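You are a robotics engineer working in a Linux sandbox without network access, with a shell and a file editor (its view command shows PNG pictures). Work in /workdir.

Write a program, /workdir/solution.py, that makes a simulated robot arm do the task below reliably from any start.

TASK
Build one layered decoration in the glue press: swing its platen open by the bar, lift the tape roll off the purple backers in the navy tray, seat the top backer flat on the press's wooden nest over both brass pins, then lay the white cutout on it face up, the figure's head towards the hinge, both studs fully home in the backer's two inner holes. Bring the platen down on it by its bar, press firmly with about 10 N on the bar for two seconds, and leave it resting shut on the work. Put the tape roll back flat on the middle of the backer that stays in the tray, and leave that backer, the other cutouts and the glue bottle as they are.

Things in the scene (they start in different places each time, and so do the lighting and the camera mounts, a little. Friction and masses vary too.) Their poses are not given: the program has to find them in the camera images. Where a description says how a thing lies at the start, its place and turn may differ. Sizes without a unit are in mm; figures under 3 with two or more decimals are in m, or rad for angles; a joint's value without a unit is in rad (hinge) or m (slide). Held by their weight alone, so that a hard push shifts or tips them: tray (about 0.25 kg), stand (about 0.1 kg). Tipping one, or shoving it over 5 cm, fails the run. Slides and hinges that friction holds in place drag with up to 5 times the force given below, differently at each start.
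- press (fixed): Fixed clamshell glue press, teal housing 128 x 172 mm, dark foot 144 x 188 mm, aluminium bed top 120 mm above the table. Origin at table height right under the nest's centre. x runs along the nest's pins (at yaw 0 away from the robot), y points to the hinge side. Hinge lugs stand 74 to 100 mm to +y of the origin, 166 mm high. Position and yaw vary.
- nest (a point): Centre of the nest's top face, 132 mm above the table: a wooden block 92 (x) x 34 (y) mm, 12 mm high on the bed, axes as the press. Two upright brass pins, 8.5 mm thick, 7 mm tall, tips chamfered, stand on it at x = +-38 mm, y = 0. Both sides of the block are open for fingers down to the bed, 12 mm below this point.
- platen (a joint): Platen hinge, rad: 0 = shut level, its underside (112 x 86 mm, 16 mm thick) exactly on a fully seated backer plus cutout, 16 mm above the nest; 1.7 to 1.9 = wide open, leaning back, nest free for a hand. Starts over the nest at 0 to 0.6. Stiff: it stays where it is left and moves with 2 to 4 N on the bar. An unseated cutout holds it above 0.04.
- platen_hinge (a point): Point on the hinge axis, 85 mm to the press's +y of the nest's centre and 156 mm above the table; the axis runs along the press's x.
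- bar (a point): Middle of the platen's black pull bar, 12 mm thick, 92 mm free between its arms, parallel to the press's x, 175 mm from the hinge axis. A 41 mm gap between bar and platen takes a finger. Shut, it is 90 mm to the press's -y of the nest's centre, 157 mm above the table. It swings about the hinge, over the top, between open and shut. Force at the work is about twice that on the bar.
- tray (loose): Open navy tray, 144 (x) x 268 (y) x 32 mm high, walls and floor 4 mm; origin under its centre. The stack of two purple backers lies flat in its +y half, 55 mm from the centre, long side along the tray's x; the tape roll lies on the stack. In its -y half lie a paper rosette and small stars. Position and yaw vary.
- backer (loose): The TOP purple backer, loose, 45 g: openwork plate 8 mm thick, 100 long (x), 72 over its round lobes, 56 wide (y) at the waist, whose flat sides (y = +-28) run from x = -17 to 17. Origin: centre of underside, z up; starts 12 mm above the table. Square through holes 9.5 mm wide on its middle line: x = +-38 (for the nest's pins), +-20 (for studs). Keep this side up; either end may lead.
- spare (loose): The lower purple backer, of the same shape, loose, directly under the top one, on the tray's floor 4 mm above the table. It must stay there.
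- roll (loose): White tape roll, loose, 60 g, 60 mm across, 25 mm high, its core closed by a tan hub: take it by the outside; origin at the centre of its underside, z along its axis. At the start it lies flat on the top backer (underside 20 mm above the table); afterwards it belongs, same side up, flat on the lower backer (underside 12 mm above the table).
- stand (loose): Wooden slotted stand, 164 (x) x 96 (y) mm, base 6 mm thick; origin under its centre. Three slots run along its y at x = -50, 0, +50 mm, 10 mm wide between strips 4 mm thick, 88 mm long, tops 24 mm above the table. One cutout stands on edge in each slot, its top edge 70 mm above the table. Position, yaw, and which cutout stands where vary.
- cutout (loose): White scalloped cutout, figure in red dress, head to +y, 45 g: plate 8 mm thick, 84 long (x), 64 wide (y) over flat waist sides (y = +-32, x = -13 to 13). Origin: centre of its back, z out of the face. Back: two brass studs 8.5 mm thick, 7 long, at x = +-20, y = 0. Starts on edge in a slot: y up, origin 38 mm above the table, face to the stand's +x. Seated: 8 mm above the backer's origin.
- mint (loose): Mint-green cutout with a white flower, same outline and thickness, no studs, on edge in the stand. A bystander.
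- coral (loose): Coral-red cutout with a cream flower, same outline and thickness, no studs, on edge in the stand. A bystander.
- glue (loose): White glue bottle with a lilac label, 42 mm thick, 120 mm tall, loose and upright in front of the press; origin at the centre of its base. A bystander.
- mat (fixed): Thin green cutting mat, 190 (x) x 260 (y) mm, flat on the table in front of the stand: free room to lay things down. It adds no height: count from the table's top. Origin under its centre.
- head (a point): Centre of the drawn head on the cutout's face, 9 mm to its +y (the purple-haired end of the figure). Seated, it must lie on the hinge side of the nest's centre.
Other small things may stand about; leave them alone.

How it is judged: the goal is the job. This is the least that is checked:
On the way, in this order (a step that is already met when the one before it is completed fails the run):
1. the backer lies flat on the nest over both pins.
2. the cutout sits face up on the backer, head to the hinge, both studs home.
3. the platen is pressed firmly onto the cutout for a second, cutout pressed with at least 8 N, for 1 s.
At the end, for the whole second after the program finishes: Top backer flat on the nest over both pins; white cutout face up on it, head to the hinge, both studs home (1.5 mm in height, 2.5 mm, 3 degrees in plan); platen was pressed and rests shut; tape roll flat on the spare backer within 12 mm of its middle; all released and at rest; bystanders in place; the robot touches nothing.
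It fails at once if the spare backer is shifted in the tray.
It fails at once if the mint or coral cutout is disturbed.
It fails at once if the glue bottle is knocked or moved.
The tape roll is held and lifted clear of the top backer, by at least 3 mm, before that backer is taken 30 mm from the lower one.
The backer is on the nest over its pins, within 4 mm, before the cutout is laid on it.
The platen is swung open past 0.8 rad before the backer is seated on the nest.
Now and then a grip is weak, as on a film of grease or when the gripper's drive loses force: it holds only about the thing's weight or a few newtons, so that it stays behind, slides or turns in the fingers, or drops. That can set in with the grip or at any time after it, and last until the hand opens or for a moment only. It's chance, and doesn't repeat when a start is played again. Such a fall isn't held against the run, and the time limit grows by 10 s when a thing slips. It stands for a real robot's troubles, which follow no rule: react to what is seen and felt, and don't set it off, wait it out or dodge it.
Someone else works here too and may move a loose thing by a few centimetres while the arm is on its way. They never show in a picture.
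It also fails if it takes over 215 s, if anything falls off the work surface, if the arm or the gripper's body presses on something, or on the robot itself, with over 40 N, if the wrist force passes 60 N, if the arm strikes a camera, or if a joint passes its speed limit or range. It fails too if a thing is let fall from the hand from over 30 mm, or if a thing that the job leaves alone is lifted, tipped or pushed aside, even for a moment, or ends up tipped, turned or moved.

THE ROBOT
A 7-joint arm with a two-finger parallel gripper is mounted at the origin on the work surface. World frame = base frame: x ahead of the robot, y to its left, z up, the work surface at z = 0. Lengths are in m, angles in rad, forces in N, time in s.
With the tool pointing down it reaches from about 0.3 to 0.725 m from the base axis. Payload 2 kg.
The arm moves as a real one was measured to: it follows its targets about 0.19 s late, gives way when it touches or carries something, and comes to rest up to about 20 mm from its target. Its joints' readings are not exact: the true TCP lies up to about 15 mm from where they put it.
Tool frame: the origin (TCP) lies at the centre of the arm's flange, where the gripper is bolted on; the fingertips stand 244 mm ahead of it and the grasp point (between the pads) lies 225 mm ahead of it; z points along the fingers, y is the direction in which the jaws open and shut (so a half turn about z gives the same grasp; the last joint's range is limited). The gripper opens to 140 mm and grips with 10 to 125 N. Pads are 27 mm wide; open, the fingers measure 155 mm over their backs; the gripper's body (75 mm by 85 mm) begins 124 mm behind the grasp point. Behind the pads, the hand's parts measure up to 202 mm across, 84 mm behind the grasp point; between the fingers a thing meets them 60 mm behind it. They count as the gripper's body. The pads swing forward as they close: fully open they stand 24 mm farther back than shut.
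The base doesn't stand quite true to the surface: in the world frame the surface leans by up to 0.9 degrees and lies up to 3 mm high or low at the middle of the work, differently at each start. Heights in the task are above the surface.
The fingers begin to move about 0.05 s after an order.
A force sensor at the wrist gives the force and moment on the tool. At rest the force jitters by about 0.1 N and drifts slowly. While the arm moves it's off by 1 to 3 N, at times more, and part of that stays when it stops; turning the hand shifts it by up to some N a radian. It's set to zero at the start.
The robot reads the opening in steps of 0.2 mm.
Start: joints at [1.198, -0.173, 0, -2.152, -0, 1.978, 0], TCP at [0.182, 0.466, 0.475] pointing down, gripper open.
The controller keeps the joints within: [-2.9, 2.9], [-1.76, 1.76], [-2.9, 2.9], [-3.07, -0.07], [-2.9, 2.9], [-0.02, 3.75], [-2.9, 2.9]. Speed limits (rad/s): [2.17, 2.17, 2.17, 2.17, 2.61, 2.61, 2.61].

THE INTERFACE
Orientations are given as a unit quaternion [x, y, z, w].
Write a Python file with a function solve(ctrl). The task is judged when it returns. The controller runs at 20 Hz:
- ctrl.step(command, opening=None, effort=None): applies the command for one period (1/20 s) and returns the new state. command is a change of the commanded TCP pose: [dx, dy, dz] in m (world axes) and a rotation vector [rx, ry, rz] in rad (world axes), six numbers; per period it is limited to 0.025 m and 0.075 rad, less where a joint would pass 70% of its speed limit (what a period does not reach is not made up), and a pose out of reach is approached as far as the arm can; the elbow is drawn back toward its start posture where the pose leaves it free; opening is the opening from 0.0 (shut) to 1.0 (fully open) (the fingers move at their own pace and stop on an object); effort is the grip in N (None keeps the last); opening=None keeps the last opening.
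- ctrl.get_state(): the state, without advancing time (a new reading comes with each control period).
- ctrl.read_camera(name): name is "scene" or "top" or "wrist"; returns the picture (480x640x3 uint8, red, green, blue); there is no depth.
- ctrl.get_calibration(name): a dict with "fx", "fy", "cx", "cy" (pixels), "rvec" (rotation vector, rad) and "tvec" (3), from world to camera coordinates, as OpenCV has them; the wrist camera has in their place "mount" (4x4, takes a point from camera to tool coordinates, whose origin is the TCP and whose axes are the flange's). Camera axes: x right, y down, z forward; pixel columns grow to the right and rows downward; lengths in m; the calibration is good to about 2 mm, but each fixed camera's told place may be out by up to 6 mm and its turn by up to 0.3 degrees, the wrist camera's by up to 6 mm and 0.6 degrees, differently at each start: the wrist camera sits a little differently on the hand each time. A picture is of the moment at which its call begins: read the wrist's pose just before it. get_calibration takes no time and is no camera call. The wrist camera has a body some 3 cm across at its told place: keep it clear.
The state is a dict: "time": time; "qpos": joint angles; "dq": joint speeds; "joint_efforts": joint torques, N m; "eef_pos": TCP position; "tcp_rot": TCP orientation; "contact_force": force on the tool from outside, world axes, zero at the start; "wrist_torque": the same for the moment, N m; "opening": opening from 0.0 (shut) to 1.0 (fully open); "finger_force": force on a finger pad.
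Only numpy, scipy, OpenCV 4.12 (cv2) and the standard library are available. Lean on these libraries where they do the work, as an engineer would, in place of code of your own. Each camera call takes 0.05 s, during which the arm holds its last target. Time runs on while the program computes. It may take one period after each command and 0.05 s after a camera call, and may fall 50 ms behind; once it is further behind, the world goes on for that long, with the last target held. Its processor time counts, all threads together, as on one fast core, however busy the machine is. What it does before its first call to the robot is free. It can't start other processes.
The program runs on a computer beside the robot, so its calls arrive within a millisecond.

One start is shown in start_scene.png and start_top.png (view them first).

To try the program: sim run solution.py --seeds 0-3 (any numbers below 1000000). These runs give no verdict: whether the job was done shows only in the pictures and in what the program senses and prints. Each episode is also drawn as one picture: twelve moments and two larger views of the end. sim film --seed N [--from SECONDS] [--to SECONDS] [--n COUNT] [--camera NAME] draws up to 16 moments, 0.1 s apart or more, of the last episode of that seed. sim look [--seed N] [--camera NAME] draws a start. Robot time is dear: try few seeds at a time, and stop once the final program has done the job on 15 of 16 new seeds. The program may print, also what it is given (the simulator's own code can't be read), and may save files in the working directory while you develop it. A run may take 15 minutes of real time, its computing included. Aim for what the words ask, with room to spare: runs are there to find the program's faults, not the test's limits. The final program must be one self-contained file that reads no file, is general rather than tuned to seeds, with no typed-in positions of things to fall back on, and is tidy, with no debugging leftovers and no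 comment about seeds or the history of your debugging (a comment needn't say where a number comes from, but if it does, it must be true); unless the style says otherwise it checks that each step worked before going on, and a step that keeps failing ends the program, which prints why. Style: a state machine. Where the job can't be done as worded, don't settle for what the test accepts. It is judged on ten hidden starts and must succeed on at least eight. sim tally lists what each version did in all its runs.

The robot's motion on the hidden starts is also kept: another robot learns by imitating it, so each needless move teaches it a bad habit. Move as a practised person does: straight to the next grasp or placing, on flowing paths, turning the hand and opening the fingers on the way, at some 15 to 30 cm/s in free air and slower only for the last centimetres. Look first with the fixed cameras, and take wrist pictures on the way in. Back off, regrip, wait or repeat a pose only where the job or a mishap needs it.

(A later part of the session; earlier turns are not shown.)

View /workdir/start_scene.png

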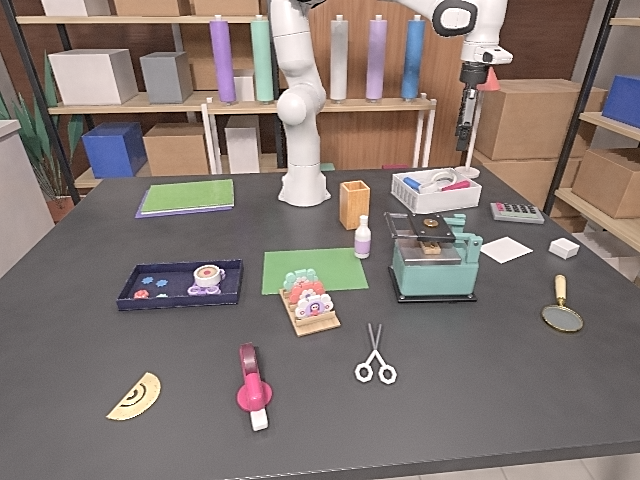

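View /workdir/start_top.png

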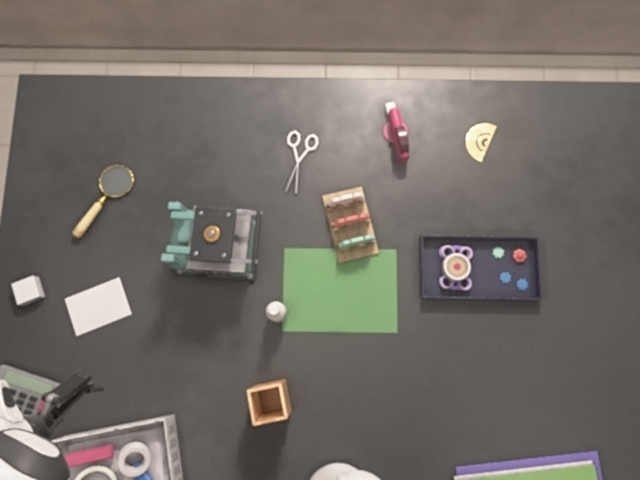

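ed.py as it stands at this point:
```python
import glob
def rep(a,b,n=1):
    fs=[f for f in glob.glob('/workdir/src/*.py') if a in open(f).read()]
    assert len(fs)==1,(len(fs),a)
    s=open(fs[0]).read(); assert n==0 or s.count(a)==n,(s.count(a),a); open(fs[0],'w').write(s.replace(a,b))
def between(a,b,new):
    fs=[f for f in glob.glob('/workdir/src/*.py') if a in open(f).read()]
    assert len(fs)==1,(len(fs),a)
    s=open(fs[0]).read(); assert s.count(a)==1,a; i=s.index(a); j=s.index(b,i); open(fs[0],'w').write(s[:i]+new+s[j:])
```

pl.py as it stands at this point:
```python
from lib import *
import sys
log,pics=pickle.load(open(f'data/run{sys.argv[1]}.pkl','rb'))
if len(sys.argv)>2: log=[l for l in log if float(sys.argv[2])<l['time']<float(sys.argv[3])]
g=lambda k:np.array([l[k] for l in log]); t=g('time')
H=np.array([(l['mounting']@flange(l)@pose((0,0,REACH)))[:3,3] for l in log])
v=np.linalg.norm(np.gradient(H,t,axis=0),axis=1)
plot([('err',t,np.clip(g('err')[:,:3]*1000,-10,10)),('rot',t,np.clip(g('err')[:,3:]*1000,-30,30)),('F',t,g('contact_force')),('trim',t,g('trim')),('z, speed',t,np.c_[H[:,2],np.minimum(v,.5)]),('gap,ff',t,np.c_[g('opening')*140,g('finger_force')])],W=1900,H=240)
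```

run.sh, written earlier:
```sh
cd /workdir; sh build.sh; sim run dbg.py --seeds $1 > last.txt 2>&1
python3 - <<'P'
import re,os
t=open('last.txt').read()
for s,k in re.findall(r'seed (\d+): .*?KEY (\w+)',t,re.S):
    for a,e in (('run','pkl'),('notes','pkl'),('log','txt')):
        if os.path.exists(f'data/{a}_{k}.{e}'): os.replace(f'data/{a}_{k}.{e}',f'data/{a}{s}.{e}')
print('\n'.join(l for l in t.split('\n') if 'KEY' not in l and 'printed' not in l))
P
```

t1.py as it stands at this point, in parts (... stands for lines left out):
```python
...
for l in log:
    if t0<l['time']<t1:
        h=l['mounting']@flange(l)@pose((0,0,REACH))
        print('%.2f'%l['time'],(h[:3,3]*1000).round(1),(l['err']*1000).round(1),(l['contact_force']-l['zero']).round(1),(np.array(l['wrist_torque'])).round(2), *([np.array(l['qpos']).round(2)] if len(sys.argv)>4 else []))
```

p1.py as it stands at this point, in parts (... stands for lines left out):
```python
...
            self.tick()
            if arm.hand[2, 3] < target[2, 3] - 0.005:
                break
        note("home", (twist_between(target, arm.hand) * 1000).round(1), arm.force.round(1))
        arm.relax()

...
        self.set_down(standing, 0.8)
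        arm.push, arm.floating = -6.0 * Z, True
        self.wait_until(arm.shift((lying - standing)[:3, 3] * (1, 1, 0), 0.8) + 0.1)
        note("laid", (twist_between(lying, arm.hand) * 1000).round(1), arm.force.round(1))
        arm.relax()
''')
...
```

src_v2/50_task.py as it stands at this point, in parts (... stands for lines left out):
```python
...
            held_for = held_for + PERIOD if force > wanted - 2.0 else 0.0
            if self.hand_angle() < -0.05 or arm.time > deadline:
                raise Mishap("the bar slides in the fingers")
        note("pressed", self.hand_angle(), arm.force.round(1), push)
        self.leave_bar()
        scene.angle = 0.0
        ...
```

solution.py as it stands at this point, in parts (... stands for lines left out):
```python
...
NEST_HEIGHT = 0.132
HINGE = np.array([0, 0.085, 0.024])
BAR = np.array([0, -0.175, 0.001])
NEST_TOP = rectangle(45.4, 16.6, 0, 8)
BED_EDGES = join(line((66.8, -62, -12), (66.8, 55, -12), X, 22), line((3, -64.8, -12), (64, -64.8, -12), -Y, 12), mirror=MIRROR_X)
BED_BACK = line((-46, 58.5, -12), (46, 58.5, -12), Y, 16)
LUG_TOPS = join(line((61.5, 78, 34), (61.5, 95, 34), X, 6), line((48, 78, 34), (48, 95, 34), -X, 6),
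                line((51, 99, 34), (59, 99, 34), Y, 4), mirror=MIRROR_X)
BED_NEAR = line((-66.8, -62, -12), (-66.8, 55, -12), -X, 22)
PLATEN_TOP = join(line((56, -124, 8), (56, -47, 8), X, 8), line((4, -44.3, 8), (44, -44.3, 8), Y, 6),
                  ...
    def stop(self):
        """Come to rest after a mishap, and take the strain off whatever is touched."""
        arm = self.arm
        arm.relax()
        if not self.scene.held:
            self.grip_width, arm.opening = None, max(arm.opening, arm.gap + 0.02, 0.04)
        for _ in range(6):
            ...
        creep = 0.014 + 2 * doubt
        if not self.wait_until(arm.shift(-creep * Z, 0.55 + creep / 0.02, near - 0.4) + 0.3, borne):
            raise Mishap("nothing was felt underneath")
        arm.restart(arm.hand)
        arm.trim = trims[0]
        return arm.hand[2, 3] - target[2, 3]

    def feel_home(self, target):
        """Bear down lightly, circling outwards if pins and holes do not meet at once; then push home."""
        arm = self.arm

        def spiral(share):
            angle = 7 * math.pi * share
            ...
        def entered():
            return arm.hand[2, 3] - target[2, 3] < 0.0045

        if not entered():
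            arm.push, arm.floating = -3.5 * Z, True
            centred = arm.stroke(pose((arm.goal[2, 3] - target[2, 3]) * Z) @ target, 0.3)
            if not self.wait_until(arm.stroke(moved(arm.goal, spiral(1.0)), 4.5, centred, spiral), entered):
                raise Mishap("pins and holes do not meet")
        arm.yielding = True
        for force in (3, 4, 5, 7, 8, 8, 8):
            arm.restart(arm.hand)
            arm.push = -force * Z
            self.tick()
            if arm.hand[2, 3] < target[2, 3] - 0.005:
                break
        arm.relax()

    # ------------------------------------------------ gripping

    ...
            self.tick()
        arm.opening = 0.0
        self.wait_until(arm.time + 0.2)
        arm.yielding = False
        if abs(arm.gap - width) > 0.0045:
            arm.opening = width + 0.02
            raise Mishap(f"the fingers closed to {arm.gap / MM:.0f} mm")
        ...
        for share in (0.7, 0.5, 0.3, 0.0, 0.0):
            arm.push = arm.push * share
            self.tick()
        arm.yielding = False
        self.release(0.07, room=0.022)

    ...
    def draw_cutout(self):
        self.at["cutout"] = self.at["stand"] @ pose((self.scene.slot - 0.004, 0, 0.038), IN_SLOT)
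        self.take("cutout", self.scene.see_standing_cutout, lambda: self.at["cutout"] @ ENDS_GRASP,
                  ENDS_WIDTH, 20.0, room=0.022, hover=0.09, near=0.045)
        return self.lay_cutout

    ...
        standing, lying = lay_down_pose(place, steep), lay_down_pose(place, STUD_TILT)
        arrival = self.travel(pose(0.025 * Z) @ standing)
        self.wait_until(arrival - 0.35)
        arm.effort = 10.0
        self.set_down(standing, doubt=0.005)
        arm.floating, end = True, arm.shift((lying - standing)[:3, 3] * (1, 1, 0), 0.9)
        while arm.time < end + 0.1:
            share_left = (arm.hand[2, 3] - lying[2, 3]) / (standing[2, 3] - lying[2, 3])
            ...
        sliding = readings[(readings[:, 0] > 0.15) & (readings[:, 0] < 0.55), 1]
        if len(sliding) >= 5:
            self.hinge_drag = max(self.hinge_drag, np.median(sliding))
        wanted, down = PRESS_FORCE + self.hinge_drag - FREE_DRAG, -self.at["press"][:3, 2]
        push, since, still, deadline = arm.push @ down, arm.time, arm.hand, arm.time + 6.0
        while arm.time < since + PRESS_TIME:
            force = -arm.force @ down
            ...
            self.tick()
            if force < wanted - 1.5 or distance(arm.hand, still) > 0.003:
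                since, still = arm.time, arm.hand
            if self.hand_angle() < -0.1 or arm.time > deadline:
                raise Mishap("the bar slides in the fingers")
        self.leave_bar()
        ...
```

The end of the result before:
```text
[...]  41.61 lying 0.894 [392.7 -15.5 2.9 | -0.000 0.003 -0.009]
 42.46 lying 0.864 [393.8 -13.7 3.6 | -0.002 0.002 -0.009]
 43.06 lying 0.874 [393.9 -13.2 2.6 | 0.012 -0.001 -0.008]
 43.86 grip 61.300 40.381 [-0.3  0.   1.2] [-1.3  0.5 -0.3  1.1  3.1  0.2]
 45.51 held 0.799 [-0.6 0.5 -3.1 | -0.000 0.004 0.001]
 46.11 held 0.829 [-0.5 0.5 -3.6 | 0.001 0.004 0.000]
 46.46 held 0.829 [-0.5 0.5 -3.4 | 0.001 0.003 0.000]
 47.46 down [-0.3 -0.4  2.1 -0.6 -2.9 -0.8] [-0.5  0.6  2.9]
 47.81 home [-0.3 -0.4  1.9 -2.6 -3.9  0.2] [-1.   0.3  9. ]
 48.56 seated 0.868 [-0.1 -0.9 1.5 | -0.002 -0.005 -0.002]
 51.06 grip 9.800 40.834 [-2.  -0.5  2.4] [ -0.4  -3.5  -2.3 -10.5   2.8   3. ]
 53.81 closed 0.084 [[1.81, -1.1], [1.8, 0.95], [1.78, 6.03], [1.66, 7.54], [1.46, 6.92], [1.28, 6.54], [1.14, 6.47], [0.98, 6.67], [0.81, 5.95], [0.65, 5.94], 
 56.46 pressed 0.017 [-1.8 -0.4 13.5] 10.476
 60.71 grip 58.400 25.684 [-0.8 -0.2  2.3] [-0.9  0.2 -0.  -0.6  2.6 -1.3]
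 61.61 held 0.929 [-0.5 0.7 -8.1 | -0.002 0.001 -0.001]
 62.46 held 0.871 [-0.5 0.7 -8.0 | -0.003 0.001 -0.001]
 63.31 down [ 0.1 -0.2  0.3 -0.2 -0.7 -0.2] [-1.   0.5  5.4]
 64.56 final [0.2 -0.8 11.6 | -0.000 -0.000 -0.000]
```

```bash
cd /workdir && sed -i "s/(np.array(l\['wrist_torque'\])).round(2),/round(l['finger_force'],1),round(l['opening']*140,1),l['push'].round(1),/" t1.py && python3 t1.py 2 37.6 40.6 | cut -c1-140; echo; python3 t1.py 5 37.3 39 | cut -c1-140; sim film --seed 2 --from 38.2 --to 40.6 --n 12 --camera wrist
```

```text
37.61 [425.5 -99.6 147.9] [ 1.7  0.9  2.5  3.3 -1.4  5.9] [-0.5  1.   1.2] 21.1 82.1 [0. 0. 0.]
37.66 [ 421.6 -101.8  139. ] [ 2.2  1.3  1.8  4.8 -2.7  5.9] [-0.3  0.6  1.6] 21.1 82.1 [0. 0. 0.]
37.71 [ 417.6 -103.9  128.7] [ 2.6  1.6  0.9  6.  -4.3  4.7] [-0.9  0.6  0. ] 21.1 82.1 [0. 0. 0.]
37.76 [ 414.  -106.1  117.9] [ 2.8  2.   0.2  7.5 -5.   2.6] [-0.1  0.8 -0.4] 21.1 82.1 [0. 0. 0.]
37.81 [ 410.8 -108.3  106.8] [ 2.8  2.4 -0.2  9.2 -4.9  0.3] [-0.2  1.3 -0.3] 21.1 82.1 [0. 0. 0.]
37.86 [ 407.8 -110.2   95.5] [ 2.9  2.8 -0.6 10.4 -5.  -1.7] [-0.7  0.2 -0.1] 21.1 82.1 [0. 0. 0.]
37.91 [ 405.  -111.5   84.4] [ 3.1  2.8 -1.  10.5 -5.9 -3.5] [-0.8  0.3 -0.3] 21.1 82.1 [0. 0. 0.]
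37.96 [ 402.6 -112.4   74. ] [ 3.4  2.6 -1.9  9.5 -7.4 -5.3] [-0.4  0.4  0. ] 21.1 82.1 [0. 0. 0.]
38.01 [ 401.  -113.1   64.9] [ 3.4  2.5 -2.8  8.9 -8.1 -7.1] [ 0.1 -0.1 -0.7] 21.1 82.1 [0. 0. 0.]
38.06 [ 400.2 -113.7   57.4] [ 3.1  2.5 -3.4  8.7 -7.5 -8.3] [ 0.2  0.3 -1.3] 21.1 82.1 [0. 0. 0.]
38.11 [ 400.  -114.    51.3] [ 2.6  2.4 -3.5  8.5 -6.2 -8.5] [-0.1 -0.5 -1.5] 21.1 82.1 [0. 0. 0.]
38.16 [ 399.8 -113.9   46.4] [ 2.4  2.1 -2.8  7.5 -5.2 -7.6] [ 0.1  0.4 -1.3] 21.1 82.1 [0. 0. 0.]
38.21 [ 399.6 -113.3   42.3] [ 2.5  1.4 -1.6  5.5 -4.8 -5.8] [-0.2  0.4 -1. ] 21.1 82.1 [0. 0. 0.]
38.26 [ 399.4 -112.3   38.7] [ 2.7  0.5 -0.3  3.  -4.6 -4.1] [-0.3 -0.4 -0.5] 21.1 82.1 [0. 0. 0.]
38.31 [ 399.3 -111.4   35.7] [ 2.8 -0.4  0.5  0.8 -4.4 -3.2] [-0.8 -0.1 -0.8] 21.1 82.1 [0. 0. 0.]
38.36 [ 399.4 -110.6   33.2] [ 2.8 -1.2  0.8 -0.1 -4.2 -3. ] [-0.3  0.7 -0.6] 21.1 82.1 [0. 0. 0.]
38.41 [ 400.  -110.2   31.2] [ 2.2 -1.6  0.4  0.2 -3.4 -2.8] [-0.6 -0.  -0.8] 21.1 82.1 [0. 0. 0.]
38.46 [ 400.9 -110.    29.7] [ 1.3 -1.9 -0.3  1.  -2.4 -2.6] [ 0.   0.  -0.7] 21.1 82.1 [0. 0. 0.]
38.51 [ 401.8 -109.9   28.3] [ 0.3 -2.  -0.9  1.4 -1.2 -2.4] [ 0.   0.4 -1. ] 21.1 82.1 [0. 0. 0.]
38.56 [ 402.6 -110.    26.9] [-0.5 -1.8 -1.2  1.2 -0.1 -2.2] [ 0.1  0.8 -0.5] 21.1 82.1 [0. 0. 0.]
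38.61 [ 403.  -110.4   25.6] [-0.9 -1.4 -1.1  0.8  0.5 -1.6] [ 0.1  0.5 -0.4] 21.1 82.1 [0. 0. 0.]
38.66 [ 403.  -111.1   24.2] [-0.8 -0.8 -0.6  0.2  0.5 -0.7] [-0.1  0.6 -0.8] 21.1 82.1 [0. 0. 0.]
38.71 [ 402.9 -111.8   22.9] [-0.7 -0.1 -0.1 -0.3  0.5  0.3] [-1.8  1.8  6.4] 21.6 82.1 [0. 0. 0.]
38.76 [ 403.6 -112.7   23. ] [-0.8  0.9 -0.   1.4  1.4  0.6] [-0.8  0.8  2.6] 21.3 82.1 [-0. -0. -2.]
38.81 [ 404.2 -113.3   23. ] [-1.3  1.5 -0.1  2.4  2.4  1.2] [-0.2  0.6  2.4] 21.3 82.1 [-0. -0. -4.]
38.86 [ 404.4 -113.1   23. ] [-1.5  1.4  0.1  2.   2.5  1. ] [-0.6  0.3  1.9] 21.2 82.1 [-0. -0. -6.]
38.91 [ 404.4 -112.4   22.8] [-1.5  1.   0.2  1.5  2.1 -0.2] [-0.4 -0.3  2.2] 21.2 82.1 [-0. -0. -8.]
38.96 [ 404.2 -111.1   22.4] [-1.4  0.4  0.4 -0.4  1.7  0.2] [ 0.7 -0.7  2.9] 21.3 82.1 [ -0.  -0. -10.]
39.01 [ 403.9 -109.7   22.1] [-1.  -0.   0.2 -2.1  0.9  1.3] [ 0.5 -0.7  4. ] 21.3 82.1 [ -0.   -0.  -11.7]
39.06 [ 403.5 -108.1   21.9] [-0.6 -0.1  0.2 -3.1 -0.   2.3] [ 0.4 -1.5  4.7] 21.3 82.1 [ -0.   -0.  -11.6]
39.11 [ 403.1 -106.5   21.6] [-0.2  0.1  0.3 -3.3 -0.4  1.9] [ 0.9 -1.6  4.9] 21.4 82.1 [ -0.   -0.  -11.5]
39.16 [ 402.7 -104.6   21.2] [ 0.2  0.2  0.4 -3.2 -0.4  1.3] [ 0.6 -1.3  5.1] 21.4 82.1 [ -0.   -0.  -11.3]
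39.21 [ 402.2 -102.7   20.8] [ 0.7  0.3  0.4 -2.9 -0.5  0.9] [ 0.3 -1.4  5.3] 21.4 82.1 [ -0.   -0.  -11.2]
39.26 [ 401.7 -100.7   20.5] [ 1.1  0.2  0.3 -2.6 -0.8  0.9] [ 0.1 -1.1  4.7] 21.4 82.1 [ -0.  -0. -11.]
39.31 [401.3 -98.8  20.3] [ 1.5  0.3  0.2 -1.8 -1.3  1.2] [ 0.2 -1.8  4.8] 21.4 82.1 [ -0.   -0.  -10.9]
39.36 [401.1 -97.   20.2] [ 1.8  0.4  0.2 -1.1 -1.6  1.1] [ 0.3 -1.7  5. ] 21.4 82.1 [ -0.   -0.  -10.8]
39.41 [400.9 -95.3  19.9] [ 2.   0.6  0.2 -0.5 -1.7  0.9] [ 0.1 -1.3  4.7] 21.4 82.1 [ -0.   -0.  -10.8]
39.46 [400.8 -93.7  19.6] [ 2.1  0.7  0.3 -0.4 -1.6  0.6] [ 0.5 -1.4  4.1] 21.4 82.1 [ -0.   -0.  -10.7]
39.51 [400.6 -92.3  19.1] [ 2.3  0.6  0.5 -0.9 -1.7  0.6] [ 0.5 -1.3  4.1] 21.4 82.1 [ -0.   -0.  -10.5]
39.56 [400.5 -91.2  18.6] [ 2.4  0.3  0.6 -1.5 -1.9  0.7] [ 0.5 -1.   4.2] 21.4 82.1 [ -0.   -0.  -10.3]
39.61 [400.4 -90.3  18. ] [ 2.5 -0.2  0.5 -2.2 -2.2  0.9] [ 0.5 -1.1  4.1] 21.4 82.1 [ -0.   -0.  -10.1]
39.66 [400.5 -89.5  17.4] [ 2.4 -0.8  0.6 -3.1 -2.7  1.4] [ 0.1 -0.8  5.2] 21.5 82.1 [-0.  -0.  -9.9]
39.71 [400.5 -88.8  16.7] [ 2.3 -1.6  0.7 -4.1 -3.2  2. ] [-0.6  0.2  6.2] 21.6 82.1 [-0.  -0.  -9.6]
39.76 [400.6 -87.8  15.9] [-0.  -0.9  0.8 -1.  -0.8  0.6] [-1.3  1.1  6.6] 21.6 82.1 [0. 0. 0.]
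39.81 [400.1 -87.   14.5] [ 0.4 -1.8  2.2 -2.1 -2.9  1.1] [-0.3  1.   0.2] 0.0 91.9 [0. 0. 0.]
39.86 [400.  -86.5  13.4] [ 0.6 -2.3  3.3 -2.8 -4.7  0.9] [-0.6  0.9 -1.4] 0.0 99.6 [0. 0. 0.]
39.91 [400.7 -86.6  13.7] [-0.2 -2.2  3.  -2.9 -3.8  0.9] [-0.7  0.3 -0.5] 0.0 100.1 [0. 0. 0.]
39.96 [402.  -86.9  14.5] [-1.4 -1.9  2.2 -2.8 -1.4  1.3] [-0.3  0.3  0.3] 0.0 100.1 [0. 0. 0.]
40.01 [402.9 -87.3  15.5] [-2.3 -1.5  1.2 -2.3  0.8  2.1] [ 0.1 -0.1 -0.1] 0.0 100.1 [0. 0. 0.]
40.06 [403.2 -88.   17. ] [-2.6 -0.6 -0.1  0.   1.9  2.1] [-0.6 -0.2 -0.9] 0.0 100.1 [0. 0. 0.]
40.11 [403.5 -88.7  19.5] [-3.   0.5 -1.4  4.1  2.5  0.1] [-0.1 -0.1 -1.1] 0.0 100.1 [0. 0. 0.]
40.16 [403.8 -88.6  22.7] [-3.3  1.3 -2.3  7.   3.2 -1.3] [ 0.1 -1.1 -0.7] 0.0 100.1 [0. 0. 0.]
40.21 [404.1 -87.3  26.4] [-3.5  1.5 -2.5  7.5  4.3 -1.2] [-0.1 -0.6 -0.6] 0.0 100.1 [0. 0. 0.]
40.26 [404.2 -85.3  30.3] [-3.6  1.3 -2.2  6.5  5.1 -0.3] [ 0.1  0.  -0.2] 0.0 100.1 [0. 0. 0.]
40.31 [404.1 -83.2  34.4] [-3.5  1.1 -1.8  5.9  5.   0. ] [ 0.4  0.8 -0.6] 0.0 100.1 [0. 0. 0.]
40.36 [403.9 -81.3  38.7] [-3.3  1.  -1.6  6.2  4.7 -0.3] [ 0.   0.4 -0.6] 0.0 100.1 [0. 0. 0.]
40.41 [403.7 -79.5  42.9] [-3.1  1.1 -1.4  6.7  4.7 -0.9] [ 0.1  0.1 -0.3] 0.0 90.3 [0. 0. 0.]
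40.46 [403.6 -77.8  46.8] [-2.9  1.2 -0.9  6.4  4.6 -1.9] [-0.2  1.  -0.1] 0.0 79.1 [0. 0. 0.]
40.51 [403.5 -76.2  49.8] [-2.8  1.1 -0.3  4.8  4.5 -2.9] [-0.5  0.3  0.1] 0.0 78.0 [0. 0. 0.]
40.56 [403.4 -74.9  52. ] [-2.7  0.8  0.1  2.8  4.1 -4.2] [0.4 0.8 0.3] 0.0 78.0 [0. 0. 0.]

37.31 [393.4 -47.1  22.3] [ 0.6 -1.2  0.5 -1.  -0.4  0.2] [-0.6 -0.6 -0.3] 21.2 82.1 [0. 0. 0.]
37.36 [393.4 -47.   21.4] [ 0.5 -1.4  0.4 -0.8 -0.1 -0. ] [-0.6 -0.2 -0.3] 21.2 82.1 [0. 0. 0.]
37.41 [393.6 -47.   20.8] [ 0.3 -1.4 -0.  -0.2  0.7 -0.5] [-1.2  0.4  3.8] 21.5 82.1 [0. 0. 0.]
37.46 [393.9 -47.3  20.9] [ 0.  -1.1 -1.1  1.3  1.8 -0.7] [-1.1 -0.3  2.6] 21.4 82.1 [0. 0. 0.]
37.51 [394.1 -47.6  20.9] [-0.2  0.4 -0.   1.1  0.9  0.1] [-0.7 -0.3  2.7] 21.4 82.1 [-0. -0. -2.]
37.56 [394.3 -47.8  20.8] [-0.4  0.5  0.1  1.4  1.6  0.2] [-0.5 -0.4  4.3] 21.5 82.1 [-0. -0. -4.]
37.61 [394.3 -47.7  20.8] [-0.4  0.5  0.   1.4  1.6 -0.1] [-0.6 -0.4  3.6] 21.4 82.1 [-0. -0. -6.]
37.66 [394.3 -47.3  20.6] [-0.4  0.4  0.1  1.4  1.4 -1. ] [-0.3 -0.6  3.3] 21.4 82.1 [-0. -0. -8.]
37.71 [394.1 -46.4  20.3] [-0.2  0.1  0.4  0.7  0.9 -1.1] [ 1.3 -0.9  4.1] 21.4 82.1 [ -0.  -0. -10.]
37.76 [394.  -45.   19.7] [-0.  -0.2  0.6 -1.   0.3  0. ] [ 0.9 -1.6  5.3] 21.5 82.1 [ -0.   -0.  -10.1]
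37.81 [394.  -43.4  19. ] [-0.1 -0.4  0.7 -2.7 -0.4  1. ] [ 0.7 -1.8  5.5] 21.5 82.1 [-0.  -0.  -9.8]
37.86 [394.  -41.7  18.1] [-0.1 -0.2  0.9 -3.7 -1.3  1.2] [ 1.1 -1.8  5.5] 21.5 82.1 [-0.  -0.  -9.6]
37.91 [393.9 -39.9  17.2] [ 0.  -0.   1.  -3.9 -2.2  0.8] [ 0.9 -2.   5.1] 21.5 82.1 [-0.  -0.  -9.2]
37.96 [393.6 -37.9  16.1] [ 0.3 -0.1  1.  -3.7 -3.   0.5] [ 1.  -1.5  5.1] 21.5 82.1 [-0.  -0.  -8.8]
38.01 [393.2 -35.6  15.1] [ 0.7 -0.4  1.1 -3.3 -3.8  0.7] [ 0.5 -1.2  4.3] 21.5 82.1 [-0.  -0.  -8.4]
38.06 [392.8 -33.3  14.1] [ 1.1 -0.7  1.  -2.8 -4.3  0.9] [ 0.3 -0.7  3.8] 21.5 82.1 [-0. -0. -8.]
38.11 [392.4 -31.1  13.1] [ 1.5 -0.9  0.9 -2.5 -4.6  1. ] [-0.  -1.1  3.5] 21.5 82.1 [-0.  -0.  -7.5]
38.16 [392.2 -29.2  12.3] [ 1.7 -1.   0.8 -2.3 -4.7  1.3] [-0.3 -1.1  3.8] 21.5 82.1 [-0.  -0.  -7.2]
38.21 [392.  -27.5  11.5] [ 1.9 -1.   0.8 -2.4 -4.7  1.8] [-0.1 -1.5  3.4] 21.5 82.1 [-0.  -0.  -6.8]
38.26 [391.9 -26.3  10.9] [ 2.  -1.   0.7 -2.4 -4.7  2.5] [-0.2 -1.5  3.7] 21.5 82.1 [-0.  -0.  -6.5]
38.31 [391.8 -25.5  10.3] [ 2.1 -0.9  0.6 -2.5 -4.8  3.6] [-0.1 -1.3  3.1] 21.5 82.1 [-0.  -0.  -6.2]
38.36 [391.9 -25.2   9.8] [ 2.  -0.8  0.4 -2.7 -4.9  5. ] [-0.1 -0.5  4. ] 21.6 82.1 [-0. -0. -6.]
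38.41 [392.  -25.1   9.5] [ 1.9 -0.8  0.3 -2.5 -4.8  5.6] [-1.1  0.3  4.9] 21.6 82.1 [-0.  -0.  -5.8]
38.46 [392.5 -25.5   9.5] [ 1.4 -0.4  0.   0.3 -3.6  3.7] [-1.  -0.1  5. ] 21.6 82.1 [-0.  -0.  -5.7]
38.51 [393.  -26.    9.5] [-0.5  0.6 -0.   3.6  1.9 -2.2] [-1.1  0.3  4.9] 21.6 82.1 [0. 0. 0.]
38.56 [392.9 -26.3   9.1] [-0.5  0.9  0.4  5.7  2.2 -2.7] [-0.4 -0.9 -0.2] 0.0 91.9 [0. 0. 0.]
38.61 [392.6 -26.4   8.5] [-0.1  1.   1.   5.8  1.  -2. ] [-0.4 -0.9 -1.1] 0.0 99.6 [0. 0. 0.]
38.66 [393.  -26.6   8.6] [-0.5  1.1  0.9  5.6  1.4 -1.3] [-0.8 -0.6 -0.5] 0.0 100.1 [0. 0. 0.]
38.71 [393.9 -26.7   9. ] [-1.4  1.2  0.5  5.3  2.8 -0.7] [-0.4 -0.6 -0.6] 0.0 100.1 [0. 0. 0.]
38.76 [394.8 -26.7   9.5] [-2.4  1.2 -0.   4.9  4.3 -0.2] [-0.3 -0.9 -0.4] 0.0 100.1 [0. 0. 0.]
38.81 [395.5 -26.2  10.2] [-3.1  0.8 -0.4  3.9  5.5 -0.4] [-0.2 -0.7 -1.2] 0.0 100.1 [0. 0. 0.]
38.86 [395.7 -25.4  11.6] [-3.2  0.5 -0.7  3.   5.8 -0.8] [-0.2 -1.2 -1.3] 0.0 100.1 [0. 0. 0.]
38.91 [395.6 -24.3  14. ] [-3.1  0.4 -0.9  2.8  5.6 -1.1] [-0.4 -0.8 -0.8] 0.0 100.1 [0. 0. 0.]
38.96 [395.4 -23.1  17.4] [-2.9  0.6 -0.8  3.   5.7 -0.9] [-0.3 -0.2 -1.2] 0.0 100.1 [0. 0. 0.]
picture: /workdir/pics/part_0_2.png
```

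```bash
cd /workdir && python3 - <<'E'
from ed import *
rep('66.8','66.25',0);rep('-64.8','-64.25',0);rep('58.5','58',0);rep('rectangle(45.4, 16.6','rectangle(45.05, 16.5')
rep('''line((61.5, 78, 34), (61.5, 95, 34), X, 6), line((48, 78, 34), (48, 95, 34), -X, 6),
                line((51, 99, 34), (59, 99, 34), Y, 4)''','''line((61, 78, 34), (61, 95, 34), X, 6), line((47.7, 78, 34), (47.7, 95, 34), -X, 6),
                line((51, 98.3, 34), (59, 98.3, 34), Y, 4)''')
rep('''    def feel_home(self''','''    def bear_down(self, force):
        """One period of pushing down with this force, as the wrist feels it."""
        arm = self.arm
        push = -arm.push[2] + min(0.2 * (force - arm.force[2]), 0.8)
        arm.push, arm.floating = -np.clip(push, 2.0, force + 10.0) * Z, True
        self.tick()

    def feel_home(self''')
between('        if not entered():\n            arm.push','        note("home"','''        if not entered():
            centred = arm.stroke(pose((arm.goal[2, 3] - target[2, 3]) * Z) @ target, 0.3)
            end = arm.stroke(moved(arm.goal, spiral(1.0)), 4.5, centred, spiral)
            while not entered():
                self.bear_down(3.5)
                if arm.time > end:
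                    raise Mishap("pins and holes do not meet")
            note("entered", (twist_between(target, arm.hand) * 1000).round(1))
            arm.restart(arm.hand)
        arm.yielding, end = True, arm.time + 1.0
        while arm.force[2] < 6.5 and arm.time < end and arm.hand[2, 3] > target[2, 3] - 0.005:
            self.bear_down(9.0)
''')
between('        arm.floating, end = True','        note("laid"','''        end = arm.shift((lying - standing)[:3, 3] * (1, 1, 0), 0.9)
        while arm.time < end + 0.1:
            self.bear_down(5.0)
''')
rep('        arm.effort = 10.0\n','')
rep('ENDS_WIDTH, 20.0, room','ENDS_WIDTH, 10.0, room')
rep('wanted, down = PRESS_FORCE + self.hinge_drag - FREE_DRAG, -self.at["press"][:3, 2]','wanted = PRESS_FORCE + self.hinge_drag - FREE_DRAG')
between('        push, since, still, deadline','            if self.hand_angle() < -0.1','''        arm.restart(arm.hand)
        arm.push = arm.push * Z
        since, still, deadline = arm.time, arm.hand, arm.time + 6.0
        while arm.time < since + PRESS_TIME:
            self.bear_down(wanted)
            if arm.force[2] < wanted - 1.5 or distance(arm.hand, still) > 0.003:
                since, still = arm.time, arm.hand
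''')
rep('arm.force.round(1), push)','arm.force.round(1), arm.push)')
rep('''        arm.yielding = False
        self.release(0.07''','''        arm.relax()
        self.release(0.07''')
E
sh run.sh 6-9;  for s in 6 7 8 9; do grep -E 'grip|down|home|enter|laid|lay place|seated|pressed|closed|final|opened' data/log$s.txt | cut -c1-120; echo; done; python3 pl.py 6
```

View /workdir/pics/p.png

```text
seed 6: ran (60.25 s, 0.5 s of it while the program computed)
  peaks (forces smoothed over 0.04 s; joint_speed as a share of its limit): {'wrist_N': 17.86, 'joint_speed': 0.49}
    Done in 58.7 s.
seed 7: ran (59.84 s, 0.34 s of it while the program computed)
  peaks (forces smoothed over 0.04 s; joint_speed as a share of its limit): {'wrist_N': 18.61, 'joint_speed': 0.56}
    Done in 58.3 s.
seed 8: ran (69.43 s, 0.53 s of it while the program computed)
  peaks (forces smoothed over 0.04 s; joint_speed as a share of its limit): {'wrist_N': 18.94, 'joint_speed': 0.49}
    'seat backer' failed at 25.6 s: the backer is not seated.
    Done in 67.9 s.
seed 9: ran (61.03 s, 0.53 s of it while the program computed)
  peaks (forces smoothed over 0.04 s; joint_speed as a share of its limit): {'wrist_N': 17.18, 'joint_speed': 0.51}
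    Done in 59.5 s.
seed 6 drawn, picture: /workdir/pics/film_28_6.png
seed 7 drawn, picture: /workdir/pics/film_28_7.png
seed 8 drawn, picture: /workdir/pics/film_28_8.png
seed 9 drawn, picture: /workdir/pics/film_28_9.png
4 run

  4.39 grip 10.000 41.186 [-1.4 -0.8  3.1] [ 0.2 -0.2  0.4 -2.   0.   0.8]
  7.19 opened 1.794 [-3.3  5.5 11.4 10.7  9.3  9.1  9.5  8.6  8.4  8.6  7.3  7. ]
 12.70 grip 58.400 25.635 [-0.4  0.1  4.1] [-0.8  0.3 -0.4 -0.5  3.1 -1.1]
 14.80 down [ 0.7 -1.  -3.   0.  -2.3 -1.7] [-0.5 -0.2  3.7]
 18.05 grip 53.400 40.098 [-0.  -0.   1.1] [-0.8  1.  -0.6  1.1  2.8  0.2]
 22.10 down [ 0.3  0.2  1.1  0.4 -0.8  1.5] [-1.   0.1  3. ]
 22.45 home [ 0.3  0.2  0.7 -0.1 -0.7  2.7] [-1.4 -0.1  7. ]
 23.20 seated 0.829 [-0.1 -0.5 -1.2 | 0.002 -0.009 -0.014]
 26.75 grip 83.000 10.712 [-0.1 -0.2  1.5] [-0.9 -1.1  0.  -2.5  2.5  0.4]
 26.75 lay place [418.7 -2.5 -3.0 | 0.000 0.000 0.600] 0.008
 30.32 down [ 2.  -0.3 -2.5  0.4 -3.2 -0.5] [-0.4 -0.5  3.2]
 31.32 laid [-4.1 -1.   5.8 -1.   3.8 -5. ] [-0.2 -0.1  2.8]
 37.12 grip 61.600 40.528 [ 0.1 -0.1  1.3] [-1.2 -0.  -0.1 -0.1  2.8 -0.2]
 41.07 down [-0.2 -0.3 -1.9  0.9 -2.2 -0. ] [-0.1 -0.2  3. ]
 41.52 home [-0.5 -0.3 -3.2  1.9 -2.5  0. ] [0.2 0.1 6.6]
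 42.27 seated 0.857 [-0.2 -0.7 -1.7 | -0.005 -0.013 -0.007]
 44.67 grip 9.800 40.583 [-0.8 -1.1  3.5] [ -0.3  -5.1  -2.7 -13.    4.2   2.3]
 47.42 closed 0.091 [[1.82, -1.74], [1.82, 1.16], [1.8, 7.35], [1.68, 8.58], [1.48, 8.46], [1.31, 8.54], [1.16, 8.21], [
 49.97 pressed 0.022 [-2.2 -1.5 14.8] [ -0.     -0.    -11.386]
 54.73 grip 58.400 25.560 [-0.2 -0.1  0.2] [-1.   0.3  0.2  0.7  2.4 -0.3]
 57.52 down [ 1.  -0.4  0.7 -0.5 -3.1 -0.3] [-0.6  0.1  3.7]
 58.77 final [1.2 -1.2 11.3 | 0.000 -0.001 -0.001]

  4.49 grip 10.000 41.032 [-0.4 -0.2  1.3] [-0.  -1.   0.1 -2.2  1.6  0.1]
  6.74 opened 1.792 [-1.2  3.5  9.8 10.4  8.8  9.2  9.2  8.6  8.1]
 12.24 grip 58.400 25.647 [-0.3  0.3  3.2] [-0.8 -0.2 -0.5 -1.8  3.3  0.8]
 14.74 down [ 1.2  0.3 -1.2  0.3 -3.3 -1.3] [-1.2 -0.1  2.7]
 18.44 grip 53.400 40.077 [-0.3 -0.4  2.6] [-0.9  0.4 -0.6  0.2  2.9 -0.3]
 22.64 down [-0.5  0.2  1.3  0.1  0.8 -0.1] [-1.3 -0.3  3.8]
 22.99 home [-0.6  0.3  0.9 -0.1  1.2 -0.7] [-1.5 -0.7  6.5]
 23.74 seated 0.892 [0.1 -0.3 -1.9 | 0.015 -0.019 -0.005]
 27.34 grip 82.800 10.741 [-0.2 -0.3  1.6] [-0.8  0.2 -0.  -0.7  2.4 -0.8]
 27.34 lay place [419.6 -44.2 -1.2 | 0.000 0.000 0.000] 0.031
 30.75 down [ 0.9  0.3 -2.2 -2.6 -4.7  1.1] [-1.5  0.9  3.3]
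 31.75 laid [-5.3  1.6 -1.1 -1.7 10.8 -5.4] [-1.1 -0.1  1.1]
 37.61 grip 61.300 40.478 [-0.7  0.3  1.9] [-1.2  0.3 -0.3  0.8  3.  -0.1]
 41.31 down [-0.   0.  -1.6  0.2 -0.  -0.3] [-0.6 -0.5  3.1]
 41.66 home [ 0.3  0.3 -1.7  1.2 -0.4 -0.6] [-1.6 -0.8  6.6]
 42.41 seated 0.817 [0.5 -0.4 -2.0 | 0.010 -0.034 0.007]
 44.86 grip 9.800 40.786 [-1.3 -1.7  2.7] [-0.4 -2.  -1.  -6.   3.1  1.6]
 47.61 closed 0.073 [[1.8, -2.26], [1.8, 1.03], [1.78, 7.44], [1.66, 8.93], [1.46, 7.52], [1.29, 8.09], [1.15, 9.12], [0
 50.16 pressed 0.012 [-1.9 -1.4 16.1] [ -0.     -0.    -12.245]
 54.36 grip 58.400 25.588 [-0.2 -0.1  1.9] [-0.9  0.   0.  -0.6  2.3 -0.7]
 57.11 down [ 0.3  0.1  0.4  0.6 -1.2 -1.4] [-0.5 -0.1  3.5]
 58.36 final [0.7 -0.8 9.2 | -0.000 0.000 -0.002]

  4.47 grip 10.000 40.800 [-0.2  0.4  0. ] [-0.7 -0.7  0.6 -0.2  0.8 -2.9]
  7.12 opened 1.800 [ 0.   5.9 11.1 10.  10.2 10.1 10.3  9.3  9.8  9.2  7.9]
 12.82 grip 58.400 25.540 [0.1 0.2 2.6] [-1.  -0.4 -0.5 -1.8  3.6  0.5]
 15.99 down [ 0.2  0.4 -2.9  0.7 -0.6 -0.6] [-0.7 -0.8  3.4]
 19.99 grip 53.400 40.116 [-1.   0.2  3.3] [-1.2 -0.3 -0.5 -3.4  4.7  1.5]
 24.39 down [ 0.3  0.2 -1.   0.8 -0.7  0.2] [-1.  -1.1  3.6]
 24.59 home [ 0.5  0.2 -1.1  0.2 -1.9  1. ] [-1.6 -1.3  6.8]
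 25.34 seated 0.770 [1.7 -0.2 -3.5 | 0.009 -0.024 0.001]
 28.84 grip 53.600 40.051 [-0.3 -0.   1.6] [-0.4 -0.3 -0.4 -0.2  1.7 -1.9]
 31.14 down [ 0.2  0.1 -0.1  0.3 -0.6 -0.6] [-0.8 -0.2  3.1]
 31.54 home [ 0.1  0.1 -0.3  0.  -0.4 -0.5] [-0.7 -0.3  6.8]
 32.29 seated 0.739 [1.2 -0.1 -2.7 | 0.006 -0.016 0.005]
 36.05 grip 82.800 10.720 [-0.  0.  0.] [-1.1 -1.6 -0.  -5.8  3.1 -0.5]
 36.05 lay place [395.8 -23.9 -2.9 | 0.000 0.000 0.000] 0.034
 39.75 down [ 1.6  0.4 -1.3 -1.4 -2.  -0.1] [-0.5 -0.1  2.6]
 40.75 laid [-3.6  0.1  2.4 -2.9 11.8 -7. ] [0.8 0.  1.8]
 46.30 grip 61.300 40.394 [ 0.2 -0.2  1. ] [-1.5  0.4 -0.4  0.8  3.3  0.2]
 49.75 down [-0.2 -0.   0.6  0.5 -0.4  0. ] [-0.2 -0.1  4.4]
 50.20 home [ 0.2  0.2  0.5  2.1 -1.1 -0.2] [0.5 0.3 6.6]
 50.95 seated 0.762 [0.6 -0.1 -0.5 | 0.008 -0.006 0.001]
 53.40 grip 9.800 40.450 [-0.6 -0.1  2.5] [  0.2  -3.7  -1.9 -10.2   0.2   2.4]
 56.15 closed 0.085 [[1.82, -0.6], [1.82, 1.76], [1.79, 7.28], [1.66, 8.98], [1.47, 8.32], [1.3, 8.51], [1.15, 8.12], [0
 58.70 pressed 0.027 [-1.8 -0.3 15.4] [ -0.     -0.    -12.086]
 63.45 grip 58.400 25.588 [-0.3 -0.   2.7] [-1.1  0.5 -0.1 -0.3  2.7 -0.2]
 66.70 down [ 0.5  0.2  0.4  1.5 -1.8 -0.3] [-0.6  0.4  3.3]
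 67.95 final [0.4 -0.2 11.7 | 0.001 -0.002 -0.001]

  5.20 grip 10.300 40.550 [-0.6 -0.4  1.9] [-0.4  0.3  0.3  0.   0.5  1.7]
  7.85 opened 1.796 [-1.7  5.  11.3 10.5  9.8  9.9 10.2  9.5  9.4  9.1  7.9]
 13.35 grip 58.400 25.578 [-0.7 -0.2  3.4] [-1.1  0.  -0.4 -1.7  3.8  1.6]
 15.96 down [ 0.2  0.1 -4.7  0.1 -0.2  0.2] [-1.5 -0.8  5.4]
 19.61 grip 53.600 40.230 [-0.4 -0.1  3.9] [-0.5  0.1 -0.5 -1.4  2.6 -1.2]
 23.71 down [-0.  -0.1 -0.5  0.2 -0.   0.2] [-1.6 -1.1  4.2]
 23.91 home [-0.1 -0.1 -0.7  0.6  0.5  0.2] [-2.  -1.4  7.1]
 24.66 seated 0.890 [0.2 -0.5 -0.8 | 0.001 -0.007 -0.002]
 28.56 grip 83.000 10.611 [-0.1  0.1  2.4] [-0.8 -0.7  0.1 -2.6  2.2  0.2]
 28.56 lay place [401.9 -61.2 -4.7 | 0.000 0.000 0.000] 0.032
 32.36 down [ 2.4 -0.  -1.2 -3.9 -3.6  0.5] [-0.8  0.9  3.4]
 33.36 laid [-3.7  2.   2.8 -2.5 13.9 -5. ] [0.1 0.7 1.2]
 38.61 grip 61.600 40.471 [-0.1 -0.3  1.2] [-1.4  0.5 -0.4  1.2  3.4  0. ]
 42.26 down [-0.1 -0.3  0.4 -0.8 -0.7  0.4] [-0.8 -0.4  4.6]
 42.71 home [ 0.2 -0.1  0.2 -0.1 -1.5  0.6] [-0.  -0.   6.8]
 43.46 seated 0.878 [0.2 -0.7 -0.7 | 0.004 0.006 -0.003]
 45.86 grip 9.800 40.735 [-0.6  0.2  1.4] [-0.1 -3.3 -1.7 -8.2  2.2  0.5]
 48.61 closed 0.085 [[1.81, -0.1], [1.81, 1.77], [1.79, 8.14], [1.67, 10.33], [1.44, 8.77], [1.27, 8.08], [1.14, 8.66], 
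 51.16 pressed 0.031 [-1.  -0.4 16.5] [ -0.     -0.    -13.047]
 55.41 grip 58.400 25.607 [-0.2 -0.2  2. ] [-0.8  0.1  0.1 -0.5  2.1 -0.7]
 58.31 down [ 0.7  0.1 -0.1  1.1 -2.4  1.9] [-1.1  0.6  3.7]
 59.56 final [0.1 -0.7 10.9 | 0.000 -0.002 0.003]
```

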